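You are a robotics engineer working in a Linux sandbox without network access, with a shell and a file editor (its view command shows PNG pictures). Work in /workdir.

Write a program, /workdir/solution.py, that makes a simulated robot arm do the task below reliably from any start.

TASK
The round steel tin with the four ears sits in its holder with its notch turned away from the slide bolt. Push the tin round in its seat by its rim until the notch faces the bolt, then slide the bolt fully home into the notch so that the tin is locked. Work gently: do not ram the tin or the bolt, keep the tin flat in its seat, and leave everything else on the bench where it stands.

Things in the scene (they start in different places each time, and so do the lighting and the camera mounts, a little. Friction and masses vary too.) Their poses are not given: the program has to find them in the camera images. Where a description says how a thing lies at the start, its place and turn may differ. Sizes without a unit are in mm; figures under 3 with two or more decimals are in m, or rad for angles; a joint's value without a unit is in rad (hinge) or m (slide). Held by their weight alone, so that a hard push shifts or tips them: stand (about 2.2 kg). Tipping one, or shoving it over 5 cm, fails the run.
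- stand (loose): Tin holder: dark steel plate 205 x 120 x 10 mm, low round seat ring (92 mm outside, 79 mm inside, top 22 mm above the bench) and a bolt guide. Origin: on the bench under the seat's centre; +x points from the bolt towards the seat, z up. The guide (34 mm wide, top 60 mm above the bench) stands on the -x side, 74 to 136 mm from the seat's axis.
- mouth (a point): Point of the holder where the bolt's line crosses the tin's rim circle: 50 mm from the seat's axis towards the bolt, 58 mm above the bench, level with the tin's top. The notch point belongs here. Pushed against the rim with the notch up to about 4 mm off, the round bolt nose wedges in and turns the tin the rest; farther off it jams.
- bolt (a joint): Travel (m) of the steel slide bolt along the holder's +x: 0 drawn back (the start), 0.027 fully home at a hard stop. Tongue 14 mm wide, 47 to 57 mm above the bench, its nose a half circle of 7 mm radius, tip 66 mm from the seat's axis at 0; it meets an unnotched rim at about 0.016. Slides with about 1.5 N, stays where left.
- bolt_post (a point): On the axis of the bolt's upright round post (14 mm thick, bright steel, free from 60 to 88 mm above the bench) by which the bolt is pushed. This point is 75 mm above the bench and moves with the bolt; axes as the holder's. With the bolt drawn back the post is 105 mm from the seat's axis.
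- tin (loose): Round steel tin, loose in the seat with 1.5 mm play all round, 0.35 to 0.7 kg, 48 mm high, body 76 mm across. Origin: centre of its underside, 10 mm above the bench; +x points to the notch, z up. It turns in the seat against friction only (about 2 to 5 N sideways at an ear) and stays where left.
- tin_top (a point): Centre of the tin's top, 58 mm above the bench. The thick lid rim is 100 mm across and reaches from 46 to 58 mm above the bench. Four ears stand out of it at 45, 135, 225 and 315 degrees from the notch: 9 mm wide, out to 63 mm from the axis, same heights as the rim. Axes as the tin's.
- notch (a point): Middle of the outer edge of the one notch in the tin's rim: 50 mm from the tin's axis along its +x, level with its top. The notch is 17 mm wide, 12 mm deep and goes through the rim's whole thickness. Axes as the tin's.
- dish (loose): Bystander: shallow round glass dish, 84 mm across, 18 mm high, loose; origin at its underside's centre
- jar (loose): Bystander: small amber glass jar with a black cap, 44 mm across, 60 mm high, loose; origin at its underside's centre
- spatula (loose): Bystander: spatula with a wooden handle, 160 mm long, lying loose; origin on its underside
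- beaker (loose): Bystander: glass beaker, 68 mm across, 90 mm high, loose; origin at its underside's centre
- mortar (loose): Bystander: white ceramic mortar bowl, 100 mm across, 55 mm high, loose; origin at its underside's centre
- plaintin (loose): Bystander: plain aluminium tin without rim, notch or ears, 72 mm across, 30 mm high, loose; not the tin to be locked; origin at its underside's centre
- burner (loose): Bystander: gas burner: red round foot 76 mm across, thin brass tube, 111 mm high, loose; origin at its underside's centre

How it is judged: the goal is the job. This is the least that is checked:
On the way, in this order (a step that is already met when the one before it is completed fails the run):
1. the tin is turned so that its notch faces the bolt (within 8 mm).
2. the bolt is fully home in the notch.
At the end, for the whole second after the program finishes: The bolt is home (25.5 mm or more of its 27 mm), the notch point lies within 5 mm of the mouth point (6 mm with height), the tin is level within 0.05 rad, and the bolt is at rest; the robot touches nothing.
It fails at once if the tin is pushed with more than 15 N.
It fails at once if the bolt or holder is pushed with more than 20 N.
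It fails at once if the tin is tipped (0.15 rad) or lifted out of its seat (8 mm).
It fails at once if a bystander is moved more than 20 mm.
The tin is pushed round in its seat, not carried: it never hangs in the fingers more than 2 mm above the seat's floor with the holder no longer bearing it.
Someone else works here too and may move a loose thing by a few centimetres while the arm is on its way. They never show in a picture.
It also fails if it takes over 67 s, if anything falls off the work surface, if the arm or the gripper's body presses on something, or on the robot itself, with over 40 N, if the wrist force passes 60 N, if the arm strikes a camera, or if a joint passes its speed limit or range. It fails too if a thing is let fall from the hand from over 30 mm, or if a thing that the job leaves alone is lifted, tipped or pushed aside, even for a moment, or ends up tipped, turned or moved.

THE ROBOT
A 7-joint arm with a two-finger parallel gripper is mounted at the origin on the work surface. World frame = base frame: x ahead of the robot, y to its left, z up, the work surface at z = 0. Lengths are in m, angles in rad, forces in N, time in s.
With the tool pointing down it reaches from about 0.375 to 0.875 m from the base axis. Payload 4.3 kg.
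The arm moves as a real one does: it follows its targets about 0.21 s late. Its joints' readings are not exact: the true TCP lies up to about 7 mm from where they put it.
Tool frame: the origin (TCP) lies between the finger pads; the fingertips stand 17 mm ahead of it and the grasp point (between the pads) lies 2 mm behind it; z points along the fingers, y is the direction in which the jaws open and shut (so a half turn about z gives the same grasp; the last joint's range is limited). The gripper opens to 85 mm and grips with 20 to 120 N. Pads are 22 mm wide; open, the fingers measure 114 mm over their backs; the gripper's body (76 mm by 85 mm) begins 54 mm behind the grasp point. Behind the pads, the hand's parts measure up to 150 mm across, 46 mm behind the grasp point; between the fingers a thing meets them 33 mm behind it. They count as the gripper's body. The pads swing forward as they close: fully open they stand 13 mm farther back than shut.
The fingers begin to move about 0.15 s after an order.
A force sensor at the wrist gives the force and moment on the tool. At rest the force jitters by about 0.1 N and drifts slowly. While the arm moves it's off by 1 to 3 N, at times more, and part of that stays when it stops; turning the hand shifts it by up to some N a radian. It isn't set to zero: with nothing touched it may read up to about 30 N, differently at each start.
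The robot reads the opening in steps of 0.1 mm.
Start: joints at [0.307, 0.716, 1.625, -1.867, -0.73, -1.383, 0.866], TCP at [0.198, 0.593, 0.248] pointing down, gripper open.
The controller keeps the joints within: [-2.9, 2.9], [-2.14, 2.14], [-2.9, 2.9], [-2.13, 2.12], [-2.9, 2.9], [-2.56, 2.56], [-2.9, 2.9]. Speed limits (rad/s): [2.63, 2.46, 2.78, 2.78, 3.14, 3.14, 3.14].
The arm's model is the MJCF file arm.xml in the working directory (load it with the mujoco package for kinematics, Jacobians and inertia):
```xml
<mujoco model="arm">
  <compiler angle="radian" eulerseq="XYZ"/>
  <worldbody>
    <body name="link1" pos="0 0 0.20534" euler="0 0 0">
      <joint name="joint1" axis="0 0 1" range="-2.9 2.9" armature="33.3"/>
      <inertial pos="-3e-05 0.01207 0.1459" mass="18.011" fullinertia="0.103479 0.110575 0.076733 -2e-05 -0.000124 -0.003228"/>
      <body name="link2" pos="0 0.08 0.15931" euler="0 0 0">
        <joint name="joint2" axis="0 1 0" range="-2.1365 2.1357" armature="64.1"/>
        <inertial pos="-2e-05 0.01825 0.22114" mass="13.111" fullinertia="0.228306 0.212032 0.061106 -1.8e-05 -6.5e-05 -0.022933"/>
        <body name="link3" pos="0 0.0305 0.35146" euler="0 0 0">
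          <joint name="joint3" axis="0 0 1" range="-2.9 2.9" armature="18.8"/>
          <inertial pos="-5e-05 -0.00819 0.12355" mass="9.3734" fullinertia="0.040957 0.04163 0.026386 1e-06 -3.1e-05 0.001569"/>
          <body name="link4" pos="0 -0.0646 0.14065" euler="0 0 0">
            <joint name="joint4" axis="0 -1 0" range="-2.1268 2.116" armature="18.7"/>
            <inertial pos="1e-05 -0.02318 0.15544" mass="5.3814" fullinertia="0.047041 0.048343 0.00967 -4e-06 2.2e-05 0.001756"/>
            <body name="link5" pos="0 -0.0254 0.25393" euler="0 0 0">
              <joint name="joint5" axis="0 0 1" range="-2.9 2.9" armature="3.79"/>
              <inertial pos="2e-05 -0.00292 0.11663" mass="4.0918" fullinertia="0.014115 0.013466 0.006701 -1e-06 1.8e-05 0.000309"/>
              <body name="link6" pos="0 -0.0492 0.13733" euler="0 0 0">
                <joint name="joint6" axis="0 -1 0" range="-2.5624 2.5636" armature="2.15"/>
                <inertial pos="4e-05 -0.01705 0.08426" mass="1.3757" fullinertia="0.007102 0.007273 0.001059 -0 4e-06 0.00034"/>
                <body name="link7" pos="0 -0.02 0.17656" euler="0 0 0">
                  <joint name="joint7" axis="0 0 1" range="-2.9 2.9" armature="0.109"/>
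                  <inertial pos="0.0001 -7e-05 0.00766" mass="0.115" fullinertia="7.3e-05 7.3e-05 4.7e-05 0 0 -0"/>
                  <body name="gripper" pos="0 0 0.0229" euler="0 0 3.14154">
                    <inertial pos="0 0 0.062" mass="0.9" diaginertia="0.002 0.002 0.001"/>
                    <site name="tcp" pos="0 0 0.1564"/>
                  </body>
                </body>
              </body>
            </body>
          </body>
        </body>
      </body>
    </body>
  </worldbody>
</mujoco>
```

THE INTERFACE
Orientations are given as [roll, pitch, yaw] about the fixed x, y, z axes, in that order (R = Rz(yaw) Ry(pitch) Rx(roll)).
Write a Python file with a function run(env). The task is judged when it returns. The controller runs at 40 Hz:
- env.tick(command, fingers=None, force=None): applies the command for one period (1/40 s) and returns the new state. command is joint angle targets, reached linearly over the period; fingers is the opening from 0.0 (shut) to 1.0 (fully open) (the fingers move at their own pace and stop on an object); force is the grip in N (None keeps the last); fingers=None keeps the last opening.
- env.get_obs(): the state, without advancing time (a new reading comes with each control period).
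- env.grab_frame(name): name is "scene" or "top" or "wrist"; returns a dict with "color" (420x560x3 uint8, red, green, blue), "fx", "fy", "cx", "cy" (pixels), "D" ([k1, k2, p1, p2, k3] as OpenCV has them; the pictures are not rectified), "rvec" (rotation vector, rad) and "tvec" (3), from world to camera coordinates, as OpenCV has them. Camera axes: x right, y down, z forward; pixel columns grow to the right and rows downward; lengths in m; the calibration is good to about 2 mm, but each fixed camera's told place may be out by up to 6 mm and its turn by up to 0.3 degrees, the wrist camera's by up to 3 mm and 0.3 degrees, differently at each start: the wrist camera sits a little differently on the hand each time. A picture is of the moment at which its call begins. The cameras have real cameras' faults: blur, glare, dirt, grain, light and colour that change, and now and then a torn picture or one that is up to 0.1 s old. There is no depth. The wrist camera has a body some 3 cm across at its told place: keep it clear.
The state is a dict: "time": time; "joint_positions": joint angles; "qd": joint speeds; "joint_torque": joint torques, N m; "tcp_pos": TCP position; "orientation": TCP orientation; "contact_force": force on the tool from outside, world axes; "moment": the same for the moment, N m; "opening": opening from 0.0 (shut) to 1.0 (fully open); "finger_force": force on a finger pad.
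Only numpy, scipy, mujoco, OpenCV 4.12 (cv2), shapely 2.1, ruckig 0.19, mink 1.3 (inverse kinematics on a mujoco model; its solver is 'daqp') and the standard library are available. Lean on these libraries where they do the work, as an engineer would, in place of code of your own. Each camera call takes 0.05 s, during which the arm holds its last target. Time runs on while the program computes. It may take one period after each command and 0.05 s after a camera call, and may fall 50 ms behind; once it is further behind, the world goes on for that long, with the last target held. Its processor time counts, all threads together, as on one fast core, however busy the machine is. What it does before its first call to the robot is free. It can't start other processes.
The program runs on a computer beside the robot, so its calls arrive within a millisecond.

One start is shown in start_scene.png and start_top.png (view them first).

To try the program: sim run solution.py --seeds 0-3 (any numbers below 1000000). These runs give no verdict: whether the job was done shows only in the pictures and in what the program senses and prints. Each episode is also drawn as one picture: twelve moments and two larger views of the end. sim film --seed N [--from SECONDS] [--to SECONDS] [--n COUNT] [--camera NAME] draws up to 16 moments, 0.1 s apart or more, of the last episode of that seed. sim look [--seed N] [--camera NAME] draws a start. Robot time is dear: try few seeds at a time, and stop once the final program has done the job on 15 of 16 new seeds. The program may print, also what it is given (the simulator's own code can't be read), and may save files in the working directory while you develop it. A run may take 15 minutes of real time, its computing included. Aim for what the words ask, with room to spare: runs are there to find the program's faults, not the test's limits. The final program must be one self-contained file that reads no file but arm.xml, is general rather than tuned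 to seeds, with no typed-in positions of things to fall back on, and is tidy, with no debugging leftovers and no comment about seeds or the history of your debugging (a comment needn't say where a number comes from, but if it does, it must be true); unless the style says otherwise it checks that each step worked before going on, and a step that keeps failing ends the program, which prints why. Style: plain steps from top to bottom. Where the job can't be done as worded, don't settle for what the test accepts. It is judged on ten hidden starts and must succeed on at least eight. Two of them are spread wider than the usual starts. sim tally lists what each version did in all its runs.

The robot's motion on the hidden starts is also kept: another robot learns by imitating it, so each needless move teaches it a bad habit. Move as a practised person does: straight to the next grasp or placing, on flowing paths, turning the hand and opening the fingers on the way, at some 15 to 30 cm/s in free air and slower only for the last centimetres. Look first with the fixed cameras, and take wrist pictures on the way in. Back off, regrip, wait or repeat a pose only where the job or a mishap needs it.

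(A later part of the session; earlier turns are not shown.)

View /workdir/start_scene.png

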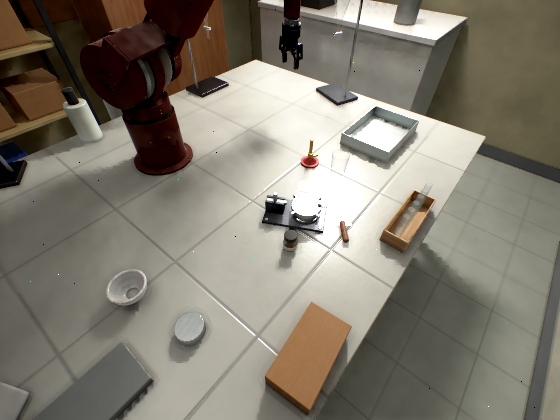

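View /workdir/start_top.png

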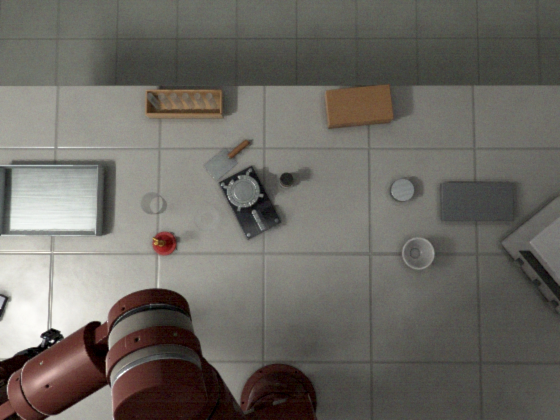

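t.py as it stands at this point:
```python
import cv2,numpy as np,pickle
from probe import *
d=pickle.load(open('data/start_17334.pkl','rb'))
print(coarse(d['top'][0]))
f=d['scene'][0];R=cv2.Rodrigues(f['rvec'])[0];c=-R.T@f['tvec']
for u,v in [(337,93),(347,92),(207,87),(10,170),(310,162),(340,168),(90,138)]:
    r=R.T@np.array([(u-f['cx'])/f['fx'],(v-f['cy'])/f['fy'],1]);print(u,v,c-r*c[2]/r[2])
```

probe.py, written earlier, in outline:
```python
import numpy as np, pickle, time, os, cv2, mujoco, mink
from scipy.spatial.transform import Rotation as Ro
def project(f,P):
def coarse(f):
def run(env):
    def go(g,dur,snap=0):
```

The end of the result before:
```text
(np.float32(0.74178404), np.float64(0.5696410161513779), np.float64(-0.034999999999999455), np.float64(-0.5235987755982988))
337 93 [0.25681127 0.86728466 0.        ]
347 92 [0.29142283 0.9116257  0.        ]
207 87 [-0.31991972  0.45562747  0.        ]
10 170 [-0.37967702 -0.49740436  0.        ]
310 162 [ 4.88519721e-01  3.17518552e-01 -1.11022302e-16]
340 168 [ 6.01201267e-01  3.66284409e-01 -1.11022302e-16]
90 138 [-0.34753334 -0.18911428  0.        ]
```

```bash
cd /workdir; sim run probe.py --seeds 0-3; ls data; cat > t.py <<'E'
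import cv2,numpy as np,pickle,glob
for k,p in enumerate(sorted(glob.glob('data/p_*'))):
    d=pickle.load(open(p,'rb'));ims=[f['color'][...,::-1] for f in d['wrist']];print(len(ims))
    ims=[ims[i] for i in [0,1,2,-6,-5,-4,-3,-2,-1]]
    cv2.imwrite(f'm{k}.png',np.vstack([np.hstack(ims[i:i+3]) for i in range(0,9,3)]))
E
python t.py
```

View /workdir/m0.png

```text
seed 0: ran (11.3 s)
  peaks (forces smoothed over 0.04 s; joint_speed as a share of its limit): {'wrist_N': 1.07, 'joint_speed': 0.53}
  printed:
    0.74178404 0.5696410161513779 -0.034999999999999455 -0.5235987755982988 0.048434529999999976
seed 1: ran (11.3 s)
  peaks (forces smoothed over 0.04 s; joint_speed as a share of its limit): {'wrist_N': 0.81, 'joint_speed': 0.49}
  printed:
    0.7682938 0.6496410161513779 0.035000000000000565 0.5235987755982988 0.043956989999999974
seed 2: ran (11.3 s)
  peaks (forces smoothed over 0.04 s; joint_speed as a share of its limit): {'wrist_N': 0.81, 'joint_speed': 0.53}
  printed:
    0.7993295 0.6165418183057043 0.03373053427696859 -0.4188790204786391 0.050659839999999956
seed 3: ran (11.3 s)
  peaks (forces smoothed over 0.04 s; joint_speed as a share of its limit): {'wrist_N': 0.83, 'joint_speed': 0.5}
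  printed:
    0.79490757 0.6047808758147313 -0.025818861469293332 0.10471975511965978 0.05676000999999997
seed 0 drawn, picture: /workdir/pics/film_6_0.png
seed 1 drawn, picture: /workdir/pics/film_6_1.png
seed 2 drawn, picture: /workdir/pics/film_6_2.png
seed 3 drawn, picture: /workdir/pics/film_6_3.png
4 run
p_0.570_-0.035.pkl
p_0.605_-0.026.pkl
p_0.617_0.034.pkl
p_0.650_0.035.pkl
start_17334.pkl
start_82986.pkl
11
11
11
11
```

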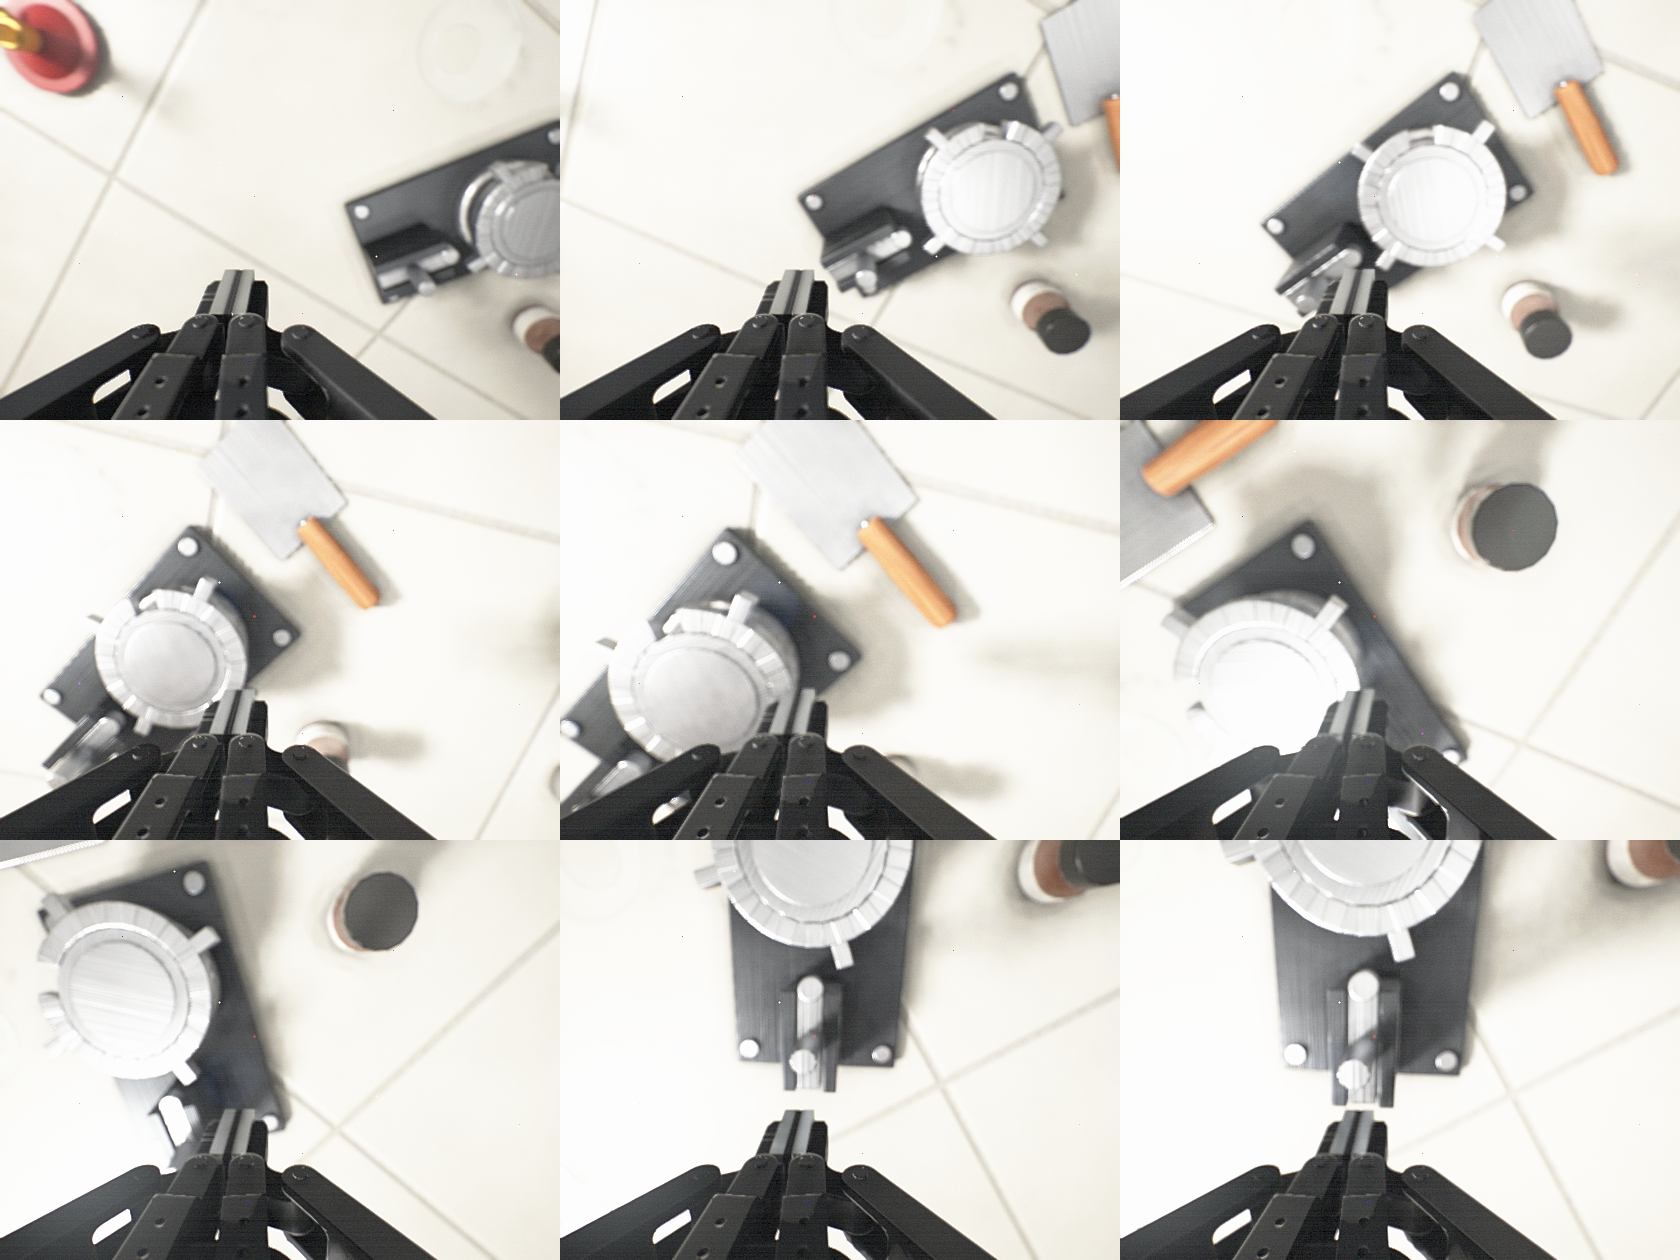

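View /workdir/m1.png

View /workdir/m2.png

View /workdir/pics/film_6_1.png

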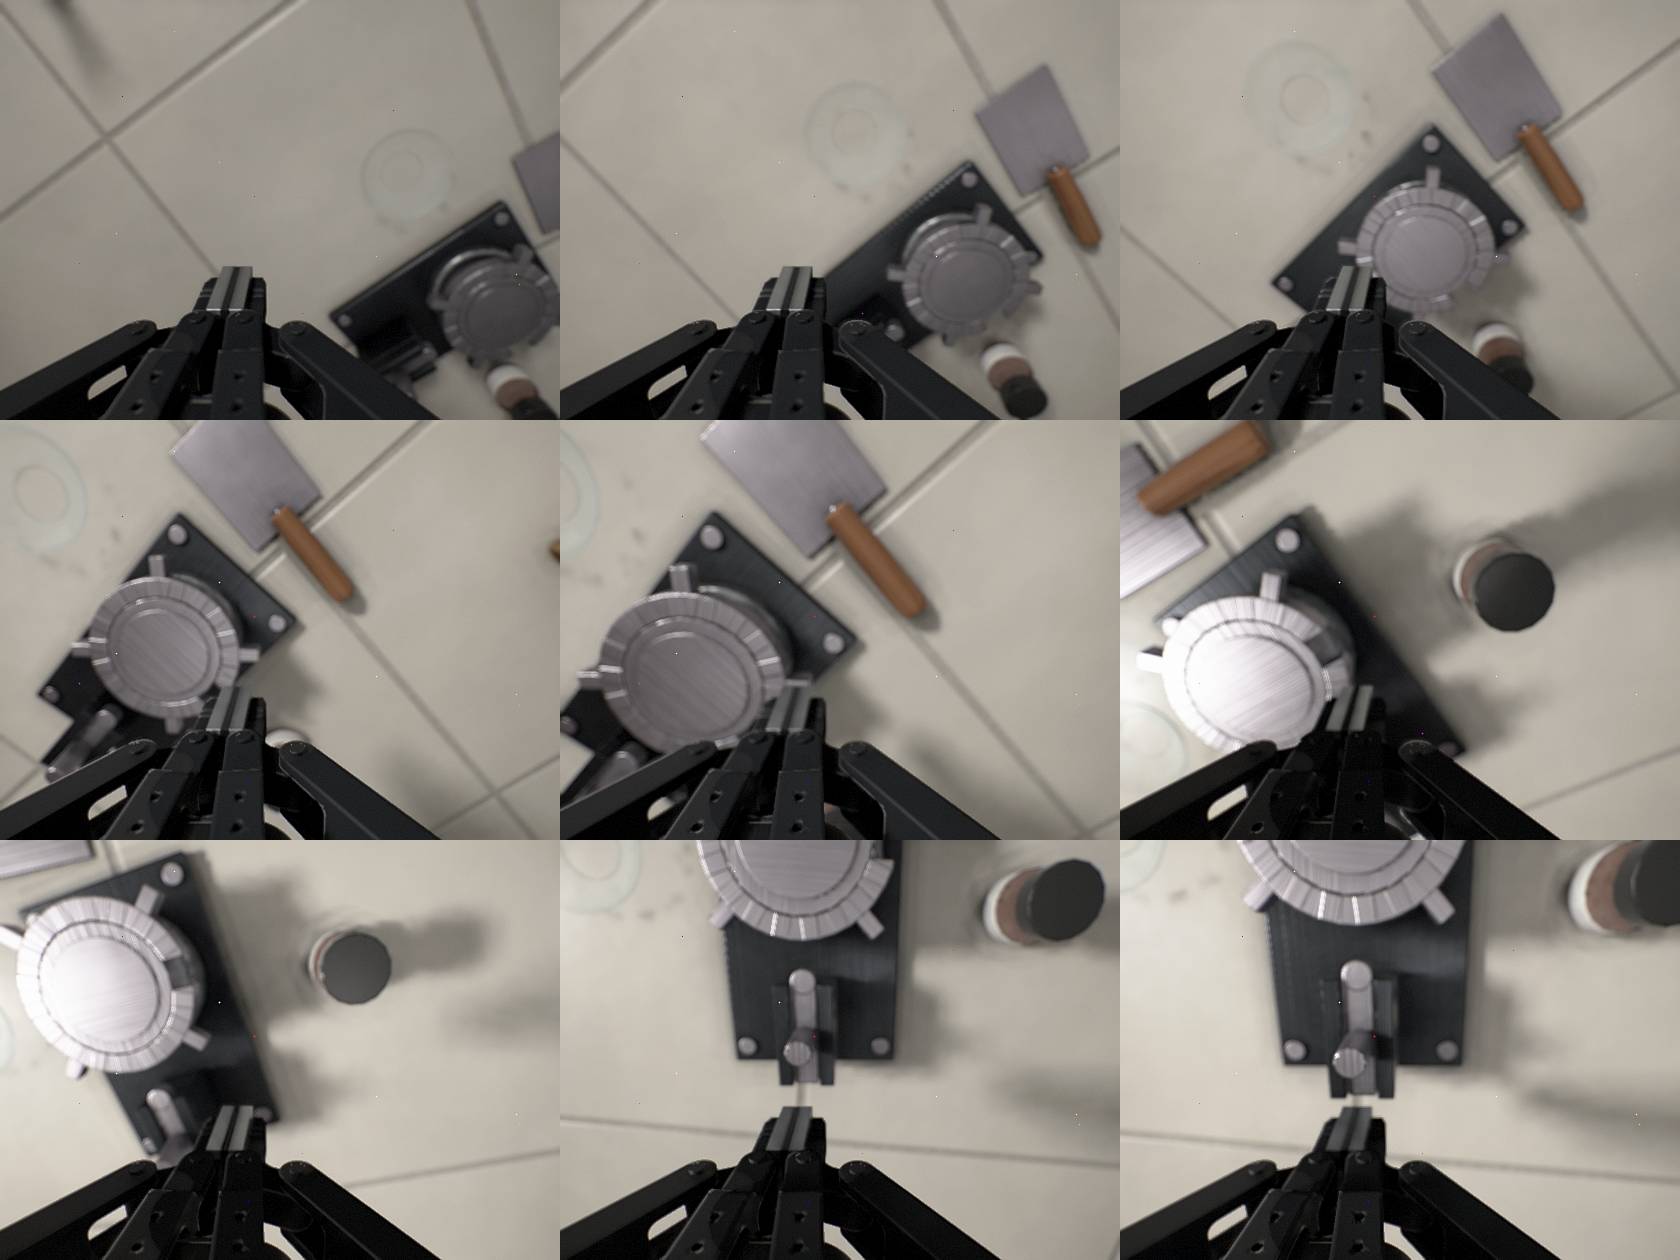

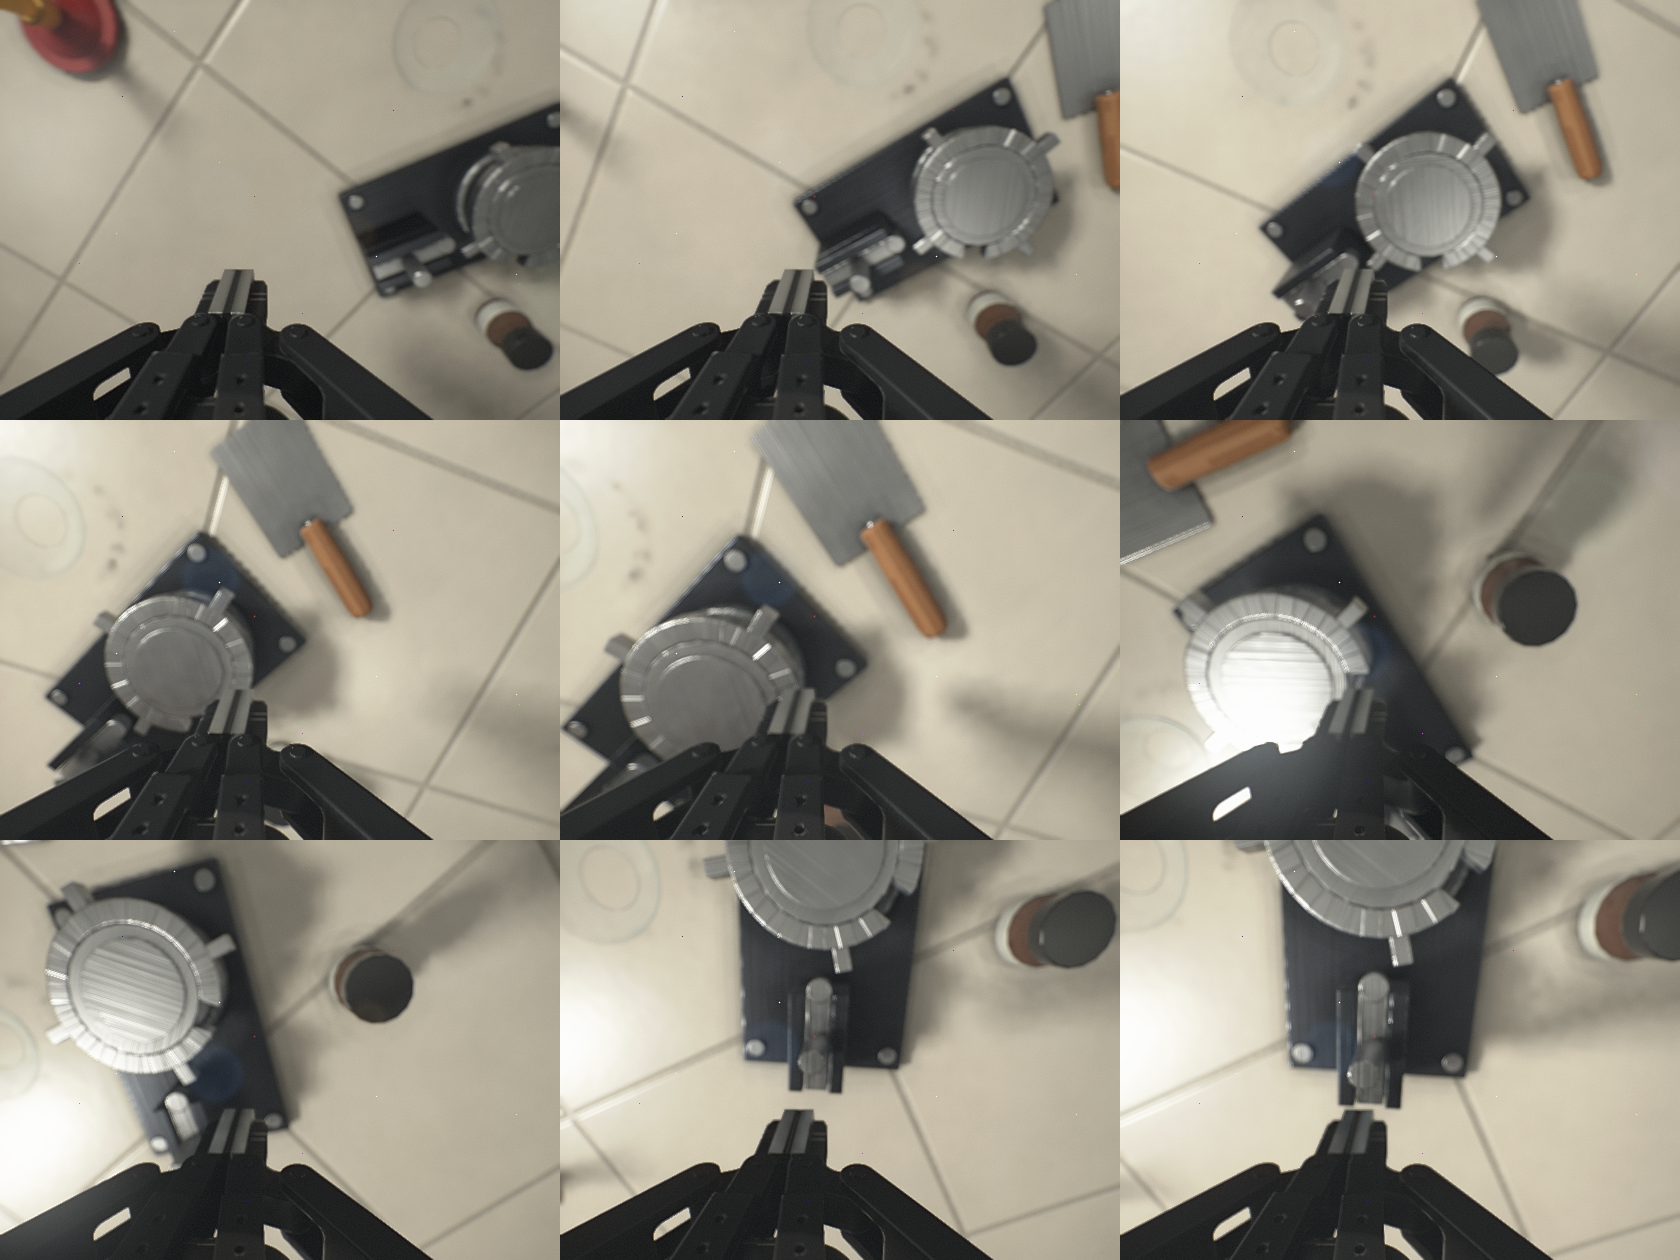

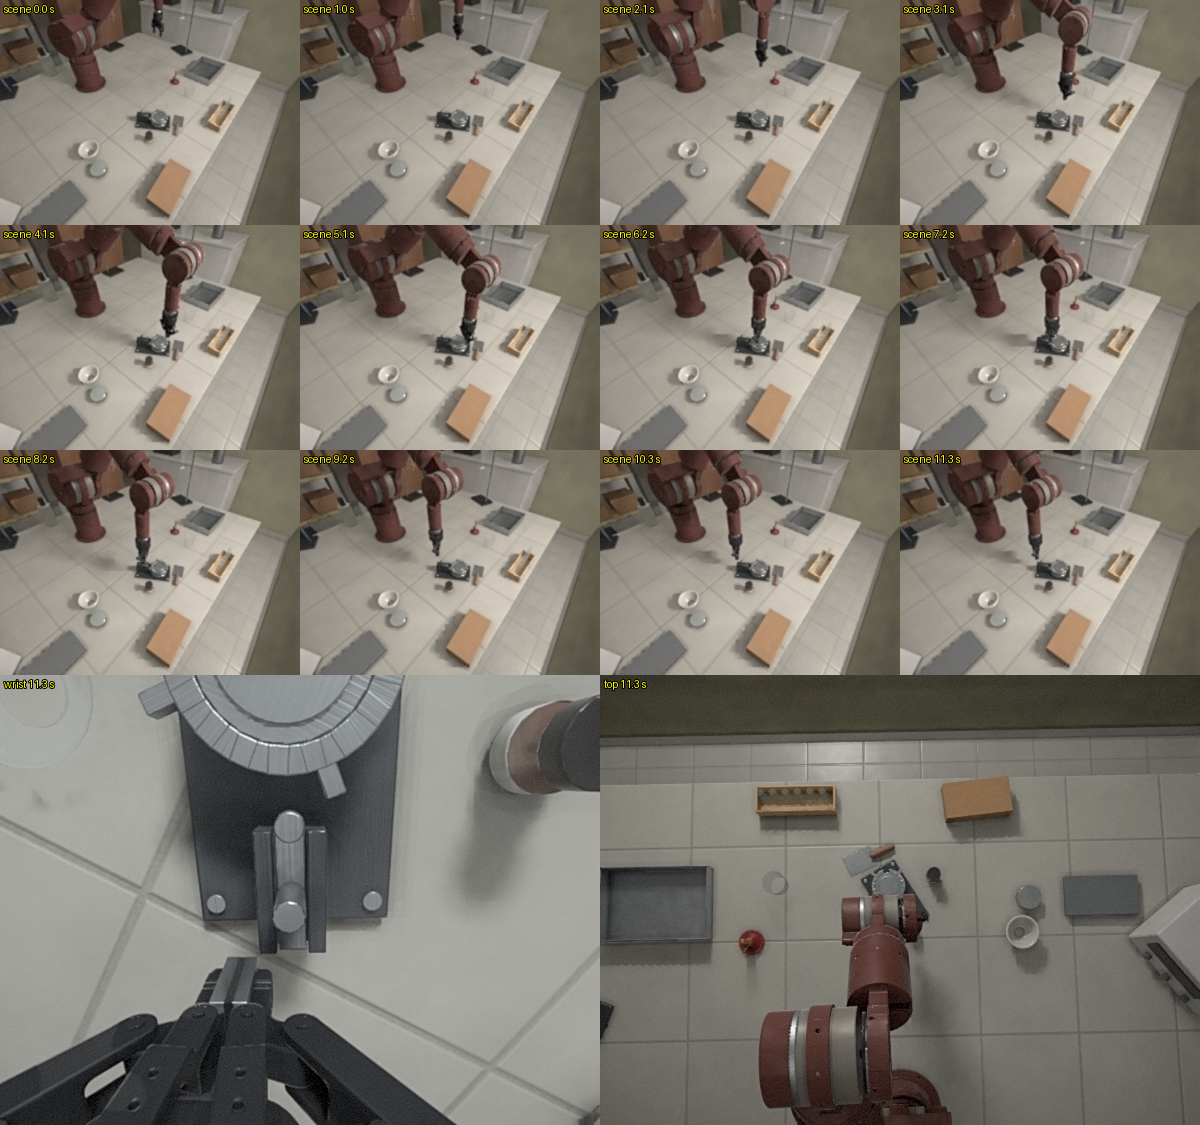

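```bash
cd /workdir; cat > t.py <<'E'
import cv2,numpy as np,pickle,glob
from probe import *
np.set_printoptions(precision=2,suppress=True,linewidth=170)
rows=[]
for k,p in enumerate(sorted(glob.glob('data/p_*'))):
    d=pickle.load(open(p,'rb'));f=d['wrist'][-1];o=f['obs'];R=Ro.from_euler('xyz',o['orientation']).as_matrix()
    P=np.array([[.011,y,z] for y in(-.0075,0,.0075) for z in(.017,-.0205)])
    uv=project(f,o['tcp_pos']+P@R.T)
    if k==0:
        print(uv)
        for f in d['wrist']:
            o=f['obs'];R=Ro.from_euler('xyz',o['orientation']).as_matrix();Rc=cv2.Rodrigues(f['rvec'])[0];print(1e3*R.T@(-Rc.T@f['tvec']-o['tcp_pos']))
        for p,o in d['log'][120:330:4]: print(round(o['time'],3),p[:3]*1e3,(o['tcp_pos']-p[:3])*1e3,round(p[3],2),o['contact_force'],o['moment'],round(o['opening'],3),round(o['finger_force'],1))
    row=[]
    for im in [d['wrist'][0]['color'],d['wrist'][5]['color'],d['wrist'][-2]['color']]:
        c=cv2.resize((255*(im[250:330,190:290,::-1]/255)**.6).astype(np.uint8),None,fx=5,fy=5,interpolation=cv2.INTER_CUBIC)
        for u,v in uv:cv2.circle(c,(int((u-190+.5)*5),int((v-250+.5)*5)),2,(0,0,255),-1)
        row.append(c)
    rows.append(np.vstack(row))
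cv2.imwrite('m.png',np.hstack(rows))
E
python t.py
```

View /workdir/m.png

```text
[[220.44 259.98]
 [201.34 306.79]
 [236.4  260.03]
 [221.81 306.9 ]
 [252.4  260.06]
 [242.34 306.99]]
[  83.44   24.06 -125.4 ]
[  83.43   24.06 -125.41]
[  83.44   24.06 -125.41]
[  83.43   24.06 -125.4 ]
[  83.43   24.06 -125.4 ]
[  83.43   24.05 -125.4 ]
[  83.43   24.06 -125.4 ]
[  83.43   24.05 -125.41]
[  83.44   24.06 -125.41]
[  83.43   24.06 -125.41]
[  83.43   24.06 -125.4 ]
3.525 [578.47 -88.04 140.93] [-10.42  15.18   4.48] 0.24 [  6.21   8.33 -15.71] [ 0.13 -0.19 -0.05] 0.0 0.0
3.625 [581.16 -92.86 140.18] [-7.41 10.02  3.78] 0.23 [  5.51   7.48 -15.88] [ 0.07 -0.19 -0.05] 0.0 0.0
3.725 [581.78 -93.97 140.  ] [-4.21  5.84  2.18] 0.23 [  5.3    8.05 -15.35] [ 0.11 -0.19 -0.05] 0.0 0.0
3.875 [581.78 -93.97 140.  ] [-0.99  2.08  0.31] 0.23 [  5.84   8.3  -15.23] [ 0.11 -0.18 -0.05] 0.0 0.0
3.975 [581.78 -93.97 140.  ] [-0.63  0.98  0.12] 0.23 [  5.5    8.33 -15.24] [ 0.13 -0.18 -0.06] 0.0 0.0
4.075 [581.78 -93.97 140.  ] [-0.6   0.73  0.33] 0.23 [  5.42   8.65 -15.11] [ 0.15 -0.17 -0.05] 0.0 0.0
4.225 [581.78 -93.97 139.11] [-0.09  0.39  1.54] 0.23 [  5.85   8.46 -15.07] [ 0.13 -0.19 -0.06] 0.0 0.0
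4.325 [581.78 -93.97 132.97] [-0.    0.11  7.37] 0.23 [  5.57   8.47 -15.38] [ 0.12 -0.19 -0.05] 0.0 0.0
4.425 [581.78 -93.97 123.07] [-0.68  0.03 15.42] 0.23 [  5.11   8.49 -15.06] [ 0.13 -0.16 -0.06] 0.0 0.0
4.525 [581.78 -93.97 111.93] [ 1.99 -0.23 21.7 ] 0.23 [  5.89   8.66 -14.72] [ 0.13 -0.19 -0.07] 0.0 0.0
4.625 [581.78 -93.97 102.03] [ 4.46 -0.41 22.52] 0.23 [  6.62   7.81 -14.74] [ 0.11 -0.22 -0.04] 0.0 0.0
4.725 [581.78 -93.97  95.89] [ 1.71 -0.2  16.42] 0.23 [  5.64   8.31 -15.38] [ 0.12 -0.19 -0.04] 0.0 0.0
4.825 [581.78 -93.97  95.  ] [-1.06  0.02  6.52] 0.23 [  5.72   8.3  -16.11] [ 0.12 -0.18 -0.07] 0.0 0.0
4.925 [581.78 -93.97  95.  ] [-1.67  0.06  0.78] 0.23 [  5.71   8.56 -15.65] [ 0.14 -0.19 -0.06] 0.0 0.0
5.025 [581.78 -93.97  95.  ] [-0.76 -0.   -0.12] 0.23 [  5.68   8.25 -15.05] [ 0.13 -0.2  -0.06] 0.0 0.0
5.125 [581.78 -93.97  95.  ] [-0.12 -0.05 -0.14] 0.23 [  5.31   8.15 -15.19] [ 0.12 -0.17 -0.05] 0.0 0.0
5.275 [581.03 -93.63  95.  ] [ 0.97 -0.42 -0.14] 0.21 [  5.43   7.98 -14.99] [ 0.14 -0.18 -0.06] 0.0 0.0
5.375 [577.94 -92.22  95.  ] [ 3.89 -1.82 -0.3 ] 0.15 [  5.69   8.41 -14.8 ] [ 0.12 -0.2  -0.05] 0.0 0.0
5.475 [572.88 -89.91  95.  ] [ 7.38 -4.   -0.89] 0.05 [  5.83   8.26 -15.12] [ 0.11 -0.2  -0.05] 0.0 0.0
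5.575 [566.31 -86.91  95.  ] [10.63 -6.74 -1.19] -0.09 [  5.78   8.1  -14.73] [ 0.11 -0.21 -0.04] 0.0 0.0
5.675 [558.7  -83.44  95.  ] [13.25 -8.97 -1.17] -0.24 [  6.31   7.79 -14.7 ] [ 0.12 -0.15 -0.02] 0.0 0.0
5.775 [550.51 -79.7   95.  ] [15.1  -9.99 -1.01] -0.41 [  6.09   6.99 -15.11] [ 0.1  -0.15 -0.03] 0.0 0.0
5.875 [542.2  -75.91  95.  ] [ 16.03 -10.28  -0.86] -0.57 [  6.26   6.88 -14.82] [ 0.12 -0.12 -0.03] 0.0 0.0
5.975 [534.24 -72.28  95.  ] [ 16.01 -10.14  -0.74] -0.74 [  6.27   6.97 -14.46] [ 0.13 -0.11 -0.01] 0.0 0.0
6.075 [527.09 -69.02  95.  ] [15.01 -9.61 -0.65] -0.88 [  5.57   8.02 -14.98] [ 0.14 -0.1   0.01] 0.0 0.0
6.175 [521.22 -66.34  95.  ] [13.03 -8.67 -0.56] -1.0 [  4.92   6.74 -14.06] [ 0.16 -0.06  0.04] 0.0 0.0
6.275 [517.08 -64.46  95.  ] [10.08 -7.31 -0.49] -1.08 [  4.67   6.94 -15.03] [ 0.16 -0.05  0.03] 0.0 0.0
6.375 [515.15 -63.57  95.  ] [ 6.16 -5.51 -0.44] -1.12 [  5.64   6.73 -15.35] [ 0.18 -0.03  0.04] 0.0 0.0
6.475 [515.06 -63.53  95.  ] [ 2.09 -3.66 -0.39] -1.12 [  4.79   6.94 -14.93] [ 0.21 -0.03  0.05] 0.0 0.0
6.575 [515.06 -63.53  95.  ] [-0.03 -2.69 -0.37] -1.12 [  4.82   6.76 -15.17] [ 0.21 -0.03  0.04] 0.0 0.0
6.675 [515.06 -63.53  95.  ] [-0.34 -2.19 -0.37] -1.12 [  5.12   6.85 -15.02] [ 0.21 -0.02  0.05] 0.0 0.0
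6.775 [515.06 -63.53  95.  ] [-0.05 -1.52 -0.37] -1.12 [  4.97   6.63 -15.38] [ 0.2  -0.03  0.04] 0.0 0.0
6.925 [511.75 -62.31  97.22] [ 3.5  -1.76 -2.54] -1.1 [  5.05   7.   -15.07] [ 0.19 -0.03  0.07] 0.0 0.0
7.025 [503.47 -59.24 102.78] [10.96 -4.19 -7.57] -1.05 [  5.57   6.11 -15.68] [ 0.17 -0.06  0.05] 0.0 0.0
7.125 [492.71 -55.25 110.  ] [ 17.52  -6.64 -12.49] -0.97 [  5.34   6.88 -14.61] [ 0.18 -0.07  0.05] 0.0 0.0
7.225 [481.95 -51.26 117.22] [ 20.22  -7.76 -14.67] -0.9 [  5.7    6.63 -15.47] [ 0.16 -0.06  0.07] 0.0 0.0
7.325 [473.67 -48.19 122.78] [ 18.6   -7.11 -13.17] -0.85 [  5.89   6.98 -15.37] [ 0.17 -0.05  0.05] 0.0 0.0
7.425 [470.36 -46.96 125.  ] [12.52 -4.57 -8.04] -0.82 [  4.67   7.47 -15.04] [ 0.18 -0.04  0.04] 0.0 0.0
7.525 [470.36 -46.96 125.  ] [ 5.63 -1.67 -2.28] -0.82 [  5.33   7.3  -14.95] [ 0.18 -0.04  0.04] 0.0 0.0
7.625 [470.36 -46.96 125.  ] [ 2.6  -0.41  0.52] -0.82 [  5.18   7.18 -15.48] [ 0.18 -0.04  0.04] 0.0 0.0
7.725 [470.36 -46.96 125.  ] [ 2.26 -0.33  0.76] -0.82 [  5.59   7.1  -15.41] [ 0.17 -0.05  0.05] 0.0 0.0
7.875 [470.31 -46.73 125.  ] [ 2.3  -0.56  0.76] -0.82 [  5.84   7.21 -15.31] [ 0.17 -0.07  0.02] 0.0 0.0
7.975 [469.2  -41.75 125.  ] [ 3.32 -5.54  0.72] -0.8 [  5.75   6.83 -15.25] [ 0.16 -0.09  0.05] 0.0 0.0
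8.075 [466.96 -31.64 125.  ] [  4.34 -14.44   0.26] -0.77 [  5.88   7.06 -15.21] [ 0.14 -0.07  0.03] 0.0 0.0
8.175 [463.99 -18.27 125.  ] [  4.42 -22.61  -0.91] -0.72 [  5.15   6.77 -14.9 ] [ 0.12 -0.08  0.01] 0.0 0.0
8.275 [460.72  -3.51 125.  ] [  3.35 -27.44  -2.12] -0.66 [  5.86   6.6  -15.2 ] [ 0.13 -0.09  0.05] 0.0 0.0
8.375 [457.55  10.79 125.  ] [  3.26 -28.38  -1.91] -0.61 [  4.85   5.99 -15.25] [ 0.14 -0.06  0.04] 0.0 0.0
8.475 [454.89  22.76 125.  ] [  4.35 -25.55  -0.79] -0.56 [  5.11   6.77 -14.77] [ 0.16 -0.08  0.02] 0.0 0.0
8.575 [453.16  30.54 125.  ] [  3.5  -19.4    0.03] -0.53 [  5.67   6.97 -16.  ] [ 0.15 -0.07  0.03] 0.0 0.0
8.675 [452.73  32.5  125.  ] [  1.92 -10.12   0.22] -0.52 [  6.01   7.04 -15.54] [ 0.18 -0.1   0.01] 0.0 0.0
8.775 [452.73  32.5  125.  ] [ 0.54 -3.3   0.09] -0.52 [  6.47   7.56 -15.16] [ 0.17 -0.08  0.01] 0.0 0.0
8.875 [452.73  32.5  125.  ] [ 0.07 -1.05 -0.07] -0.52 [  5.53   7.45 -15.45] [ 0.15 -0.09  0.01] 0.0 0.0
8.975 [452.73  32.5  125.  ] [ 0.13 -0.93 -0.1 ] -0.52 [  5.64   6.83 -15.03] [ 0.14 -0.1   0.01] 0.0 0.0
```

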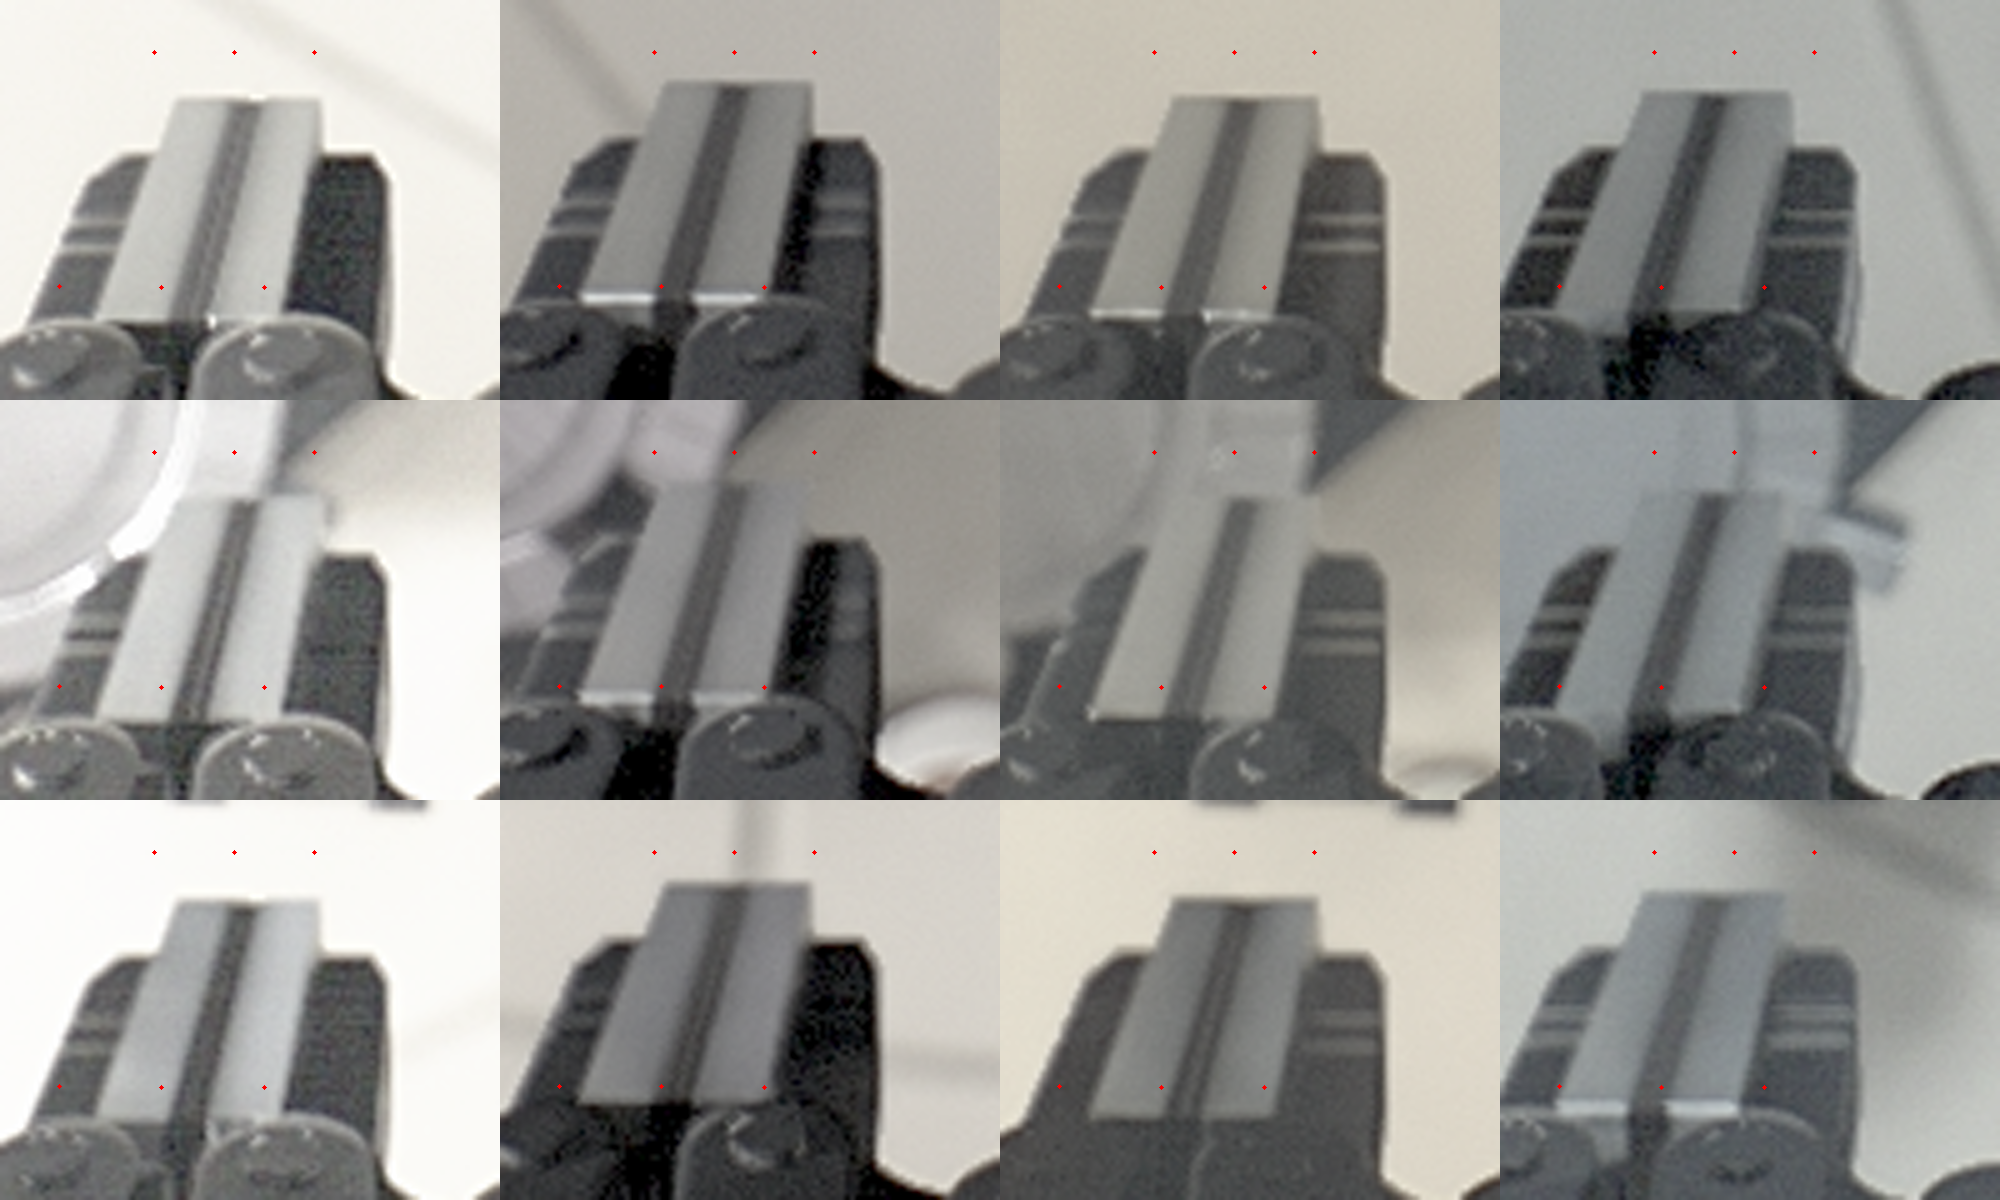

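```bash
cd /workdir; python -c "import matplotlib; print(matplotlib.__version__)"; cat > plot.py <<'E'
import numpy as np,cv2
def plot(panels,path,W=1500,H=170):
    out=[]
    for name,t,ys in panels:
        im=np.full((H,W,3),255,np.uint8);ys=np.atleast_2d(ys);lo,hi=np.nanmin(ys),np.nanmax(ys);hi+=1e-9
        X=lambda a:(a-t[0])/(t[-1]-t[0])*(W-1);Y=lambda a:(H-6)-(a-lo)/(hi-lo)*(H-12)
        for s in range(int(t[0])+1,int(t[-1])+1):cv2.line(im,(int(X(s)),0),(int(X(s)),H),(225,)*3);cv2.putText(im,str(s),(int(X(s)),H-3),0,.4,(0,0,0))
        if lo<0<hi:cv2.line(im,(0,int(Y(0))),(W,int(Y(0))),(170,)*3)
        for y,c in zip(ys,[(0,0,220),(0,150,0),(220,0,0),(0,0,0),(200,0,200)]):cv2.polylines(im,[np.c_[X(t),Y(y)].astype(np.int32)],False,c,1,cv2.LINE_AA)
        cv2.putText(im,f'{name} [{lo:.2f},{hi:.2f}]',(5,14),0,.5,(0,0,0));im[-1]=0;out.append(im)
    cv2.imwrite(path,np.vstack(out))
E
cat > t.py <<'E'
import cv2,numpy as np,pickle,glob
from probe import *
from plot import plot
from scipy.optimize import least_squares
from scipy.signal import lfilter
np.set_printoptions(precision=4,suppress=True,linewidth=170)
d=pickle.load(open(sorted(glob.glob('data/p_*'))[0],'rb'))
m=mujoco.MjModel.from_xml_path('arm.xml');c=mink.Configuration(m)
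T=mink.FrameTask('tcp','site',1,1);P=mink.PostureTask(m,np.array([0,0,.3,0,0,0,0]))
c.update(d['log'][0][1]['joint_positions']);C=[]
for p,o in d['log']:
    T.set_target(mink.SE3.from_rotation_and_translation(mink.SO3.from_rpy_radians(np.pi,0,p[3]),p[:3]));P.set_target(np.ones(7)*p[4])
    for _ in range(2):c.integrate_inplace(mink.solve_ik(c,[T,P],1,'daqp',1e-6),1)
    C.append(c.q.copy())
C=np.array(C);t=np.array([o['time'] for p,o in d['log']]);Q=np.array([o['joint_positions'] for p,o in d['log']])
tt=np.arange(t[0],t[-1],.005)
t2=np.ravel(np.c_[t[:-1],t[1:]-.0249]);C2=np.repeat(C[:-1],2,0)
pan=[]
for j in range(7):
    def mod(x):
        u=np.interp(tt-x[0],t2,C2[:,j])-C[0,j];a=np.exp(-.005/abs(x[1]))
        for _ in range(2):u=lfilter([1-a],[1,-a],u)
        return np.interp(t,tt,u)+C[0,j]
    r=least_squares(lambda x:mod(x)-Q[:,j],[.1,.05]);print(j,r.x)
    v=np.gradient(mod(r.x),t);e=-r.fun*1e3
    pan.append((f'j{j+1} mrad',t,[e,np.clip(v*20,-1,1)*abs(e).max()]))
plot(pan,'m.png')
E
python t.py
```

View /workdir/m.png

```text
0 [0.1168 0.0451]
1 [0.1466 0.0333]
2 [0.0961 0.0558]
3 [0.1058 0.0585]
4 [0.0664 0.071 ]
5 [0.0646 0.0727]
6 [0.0394 0.0845]
Traceback (most recent call last):
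  File "<string>", line 1, in <module>
    import matplotlib; print(matplotlib.__version__)
    ^^^^^^^^^^^^^^^^^
ModuleNotFoundError: No module named 'matplotlib'
```

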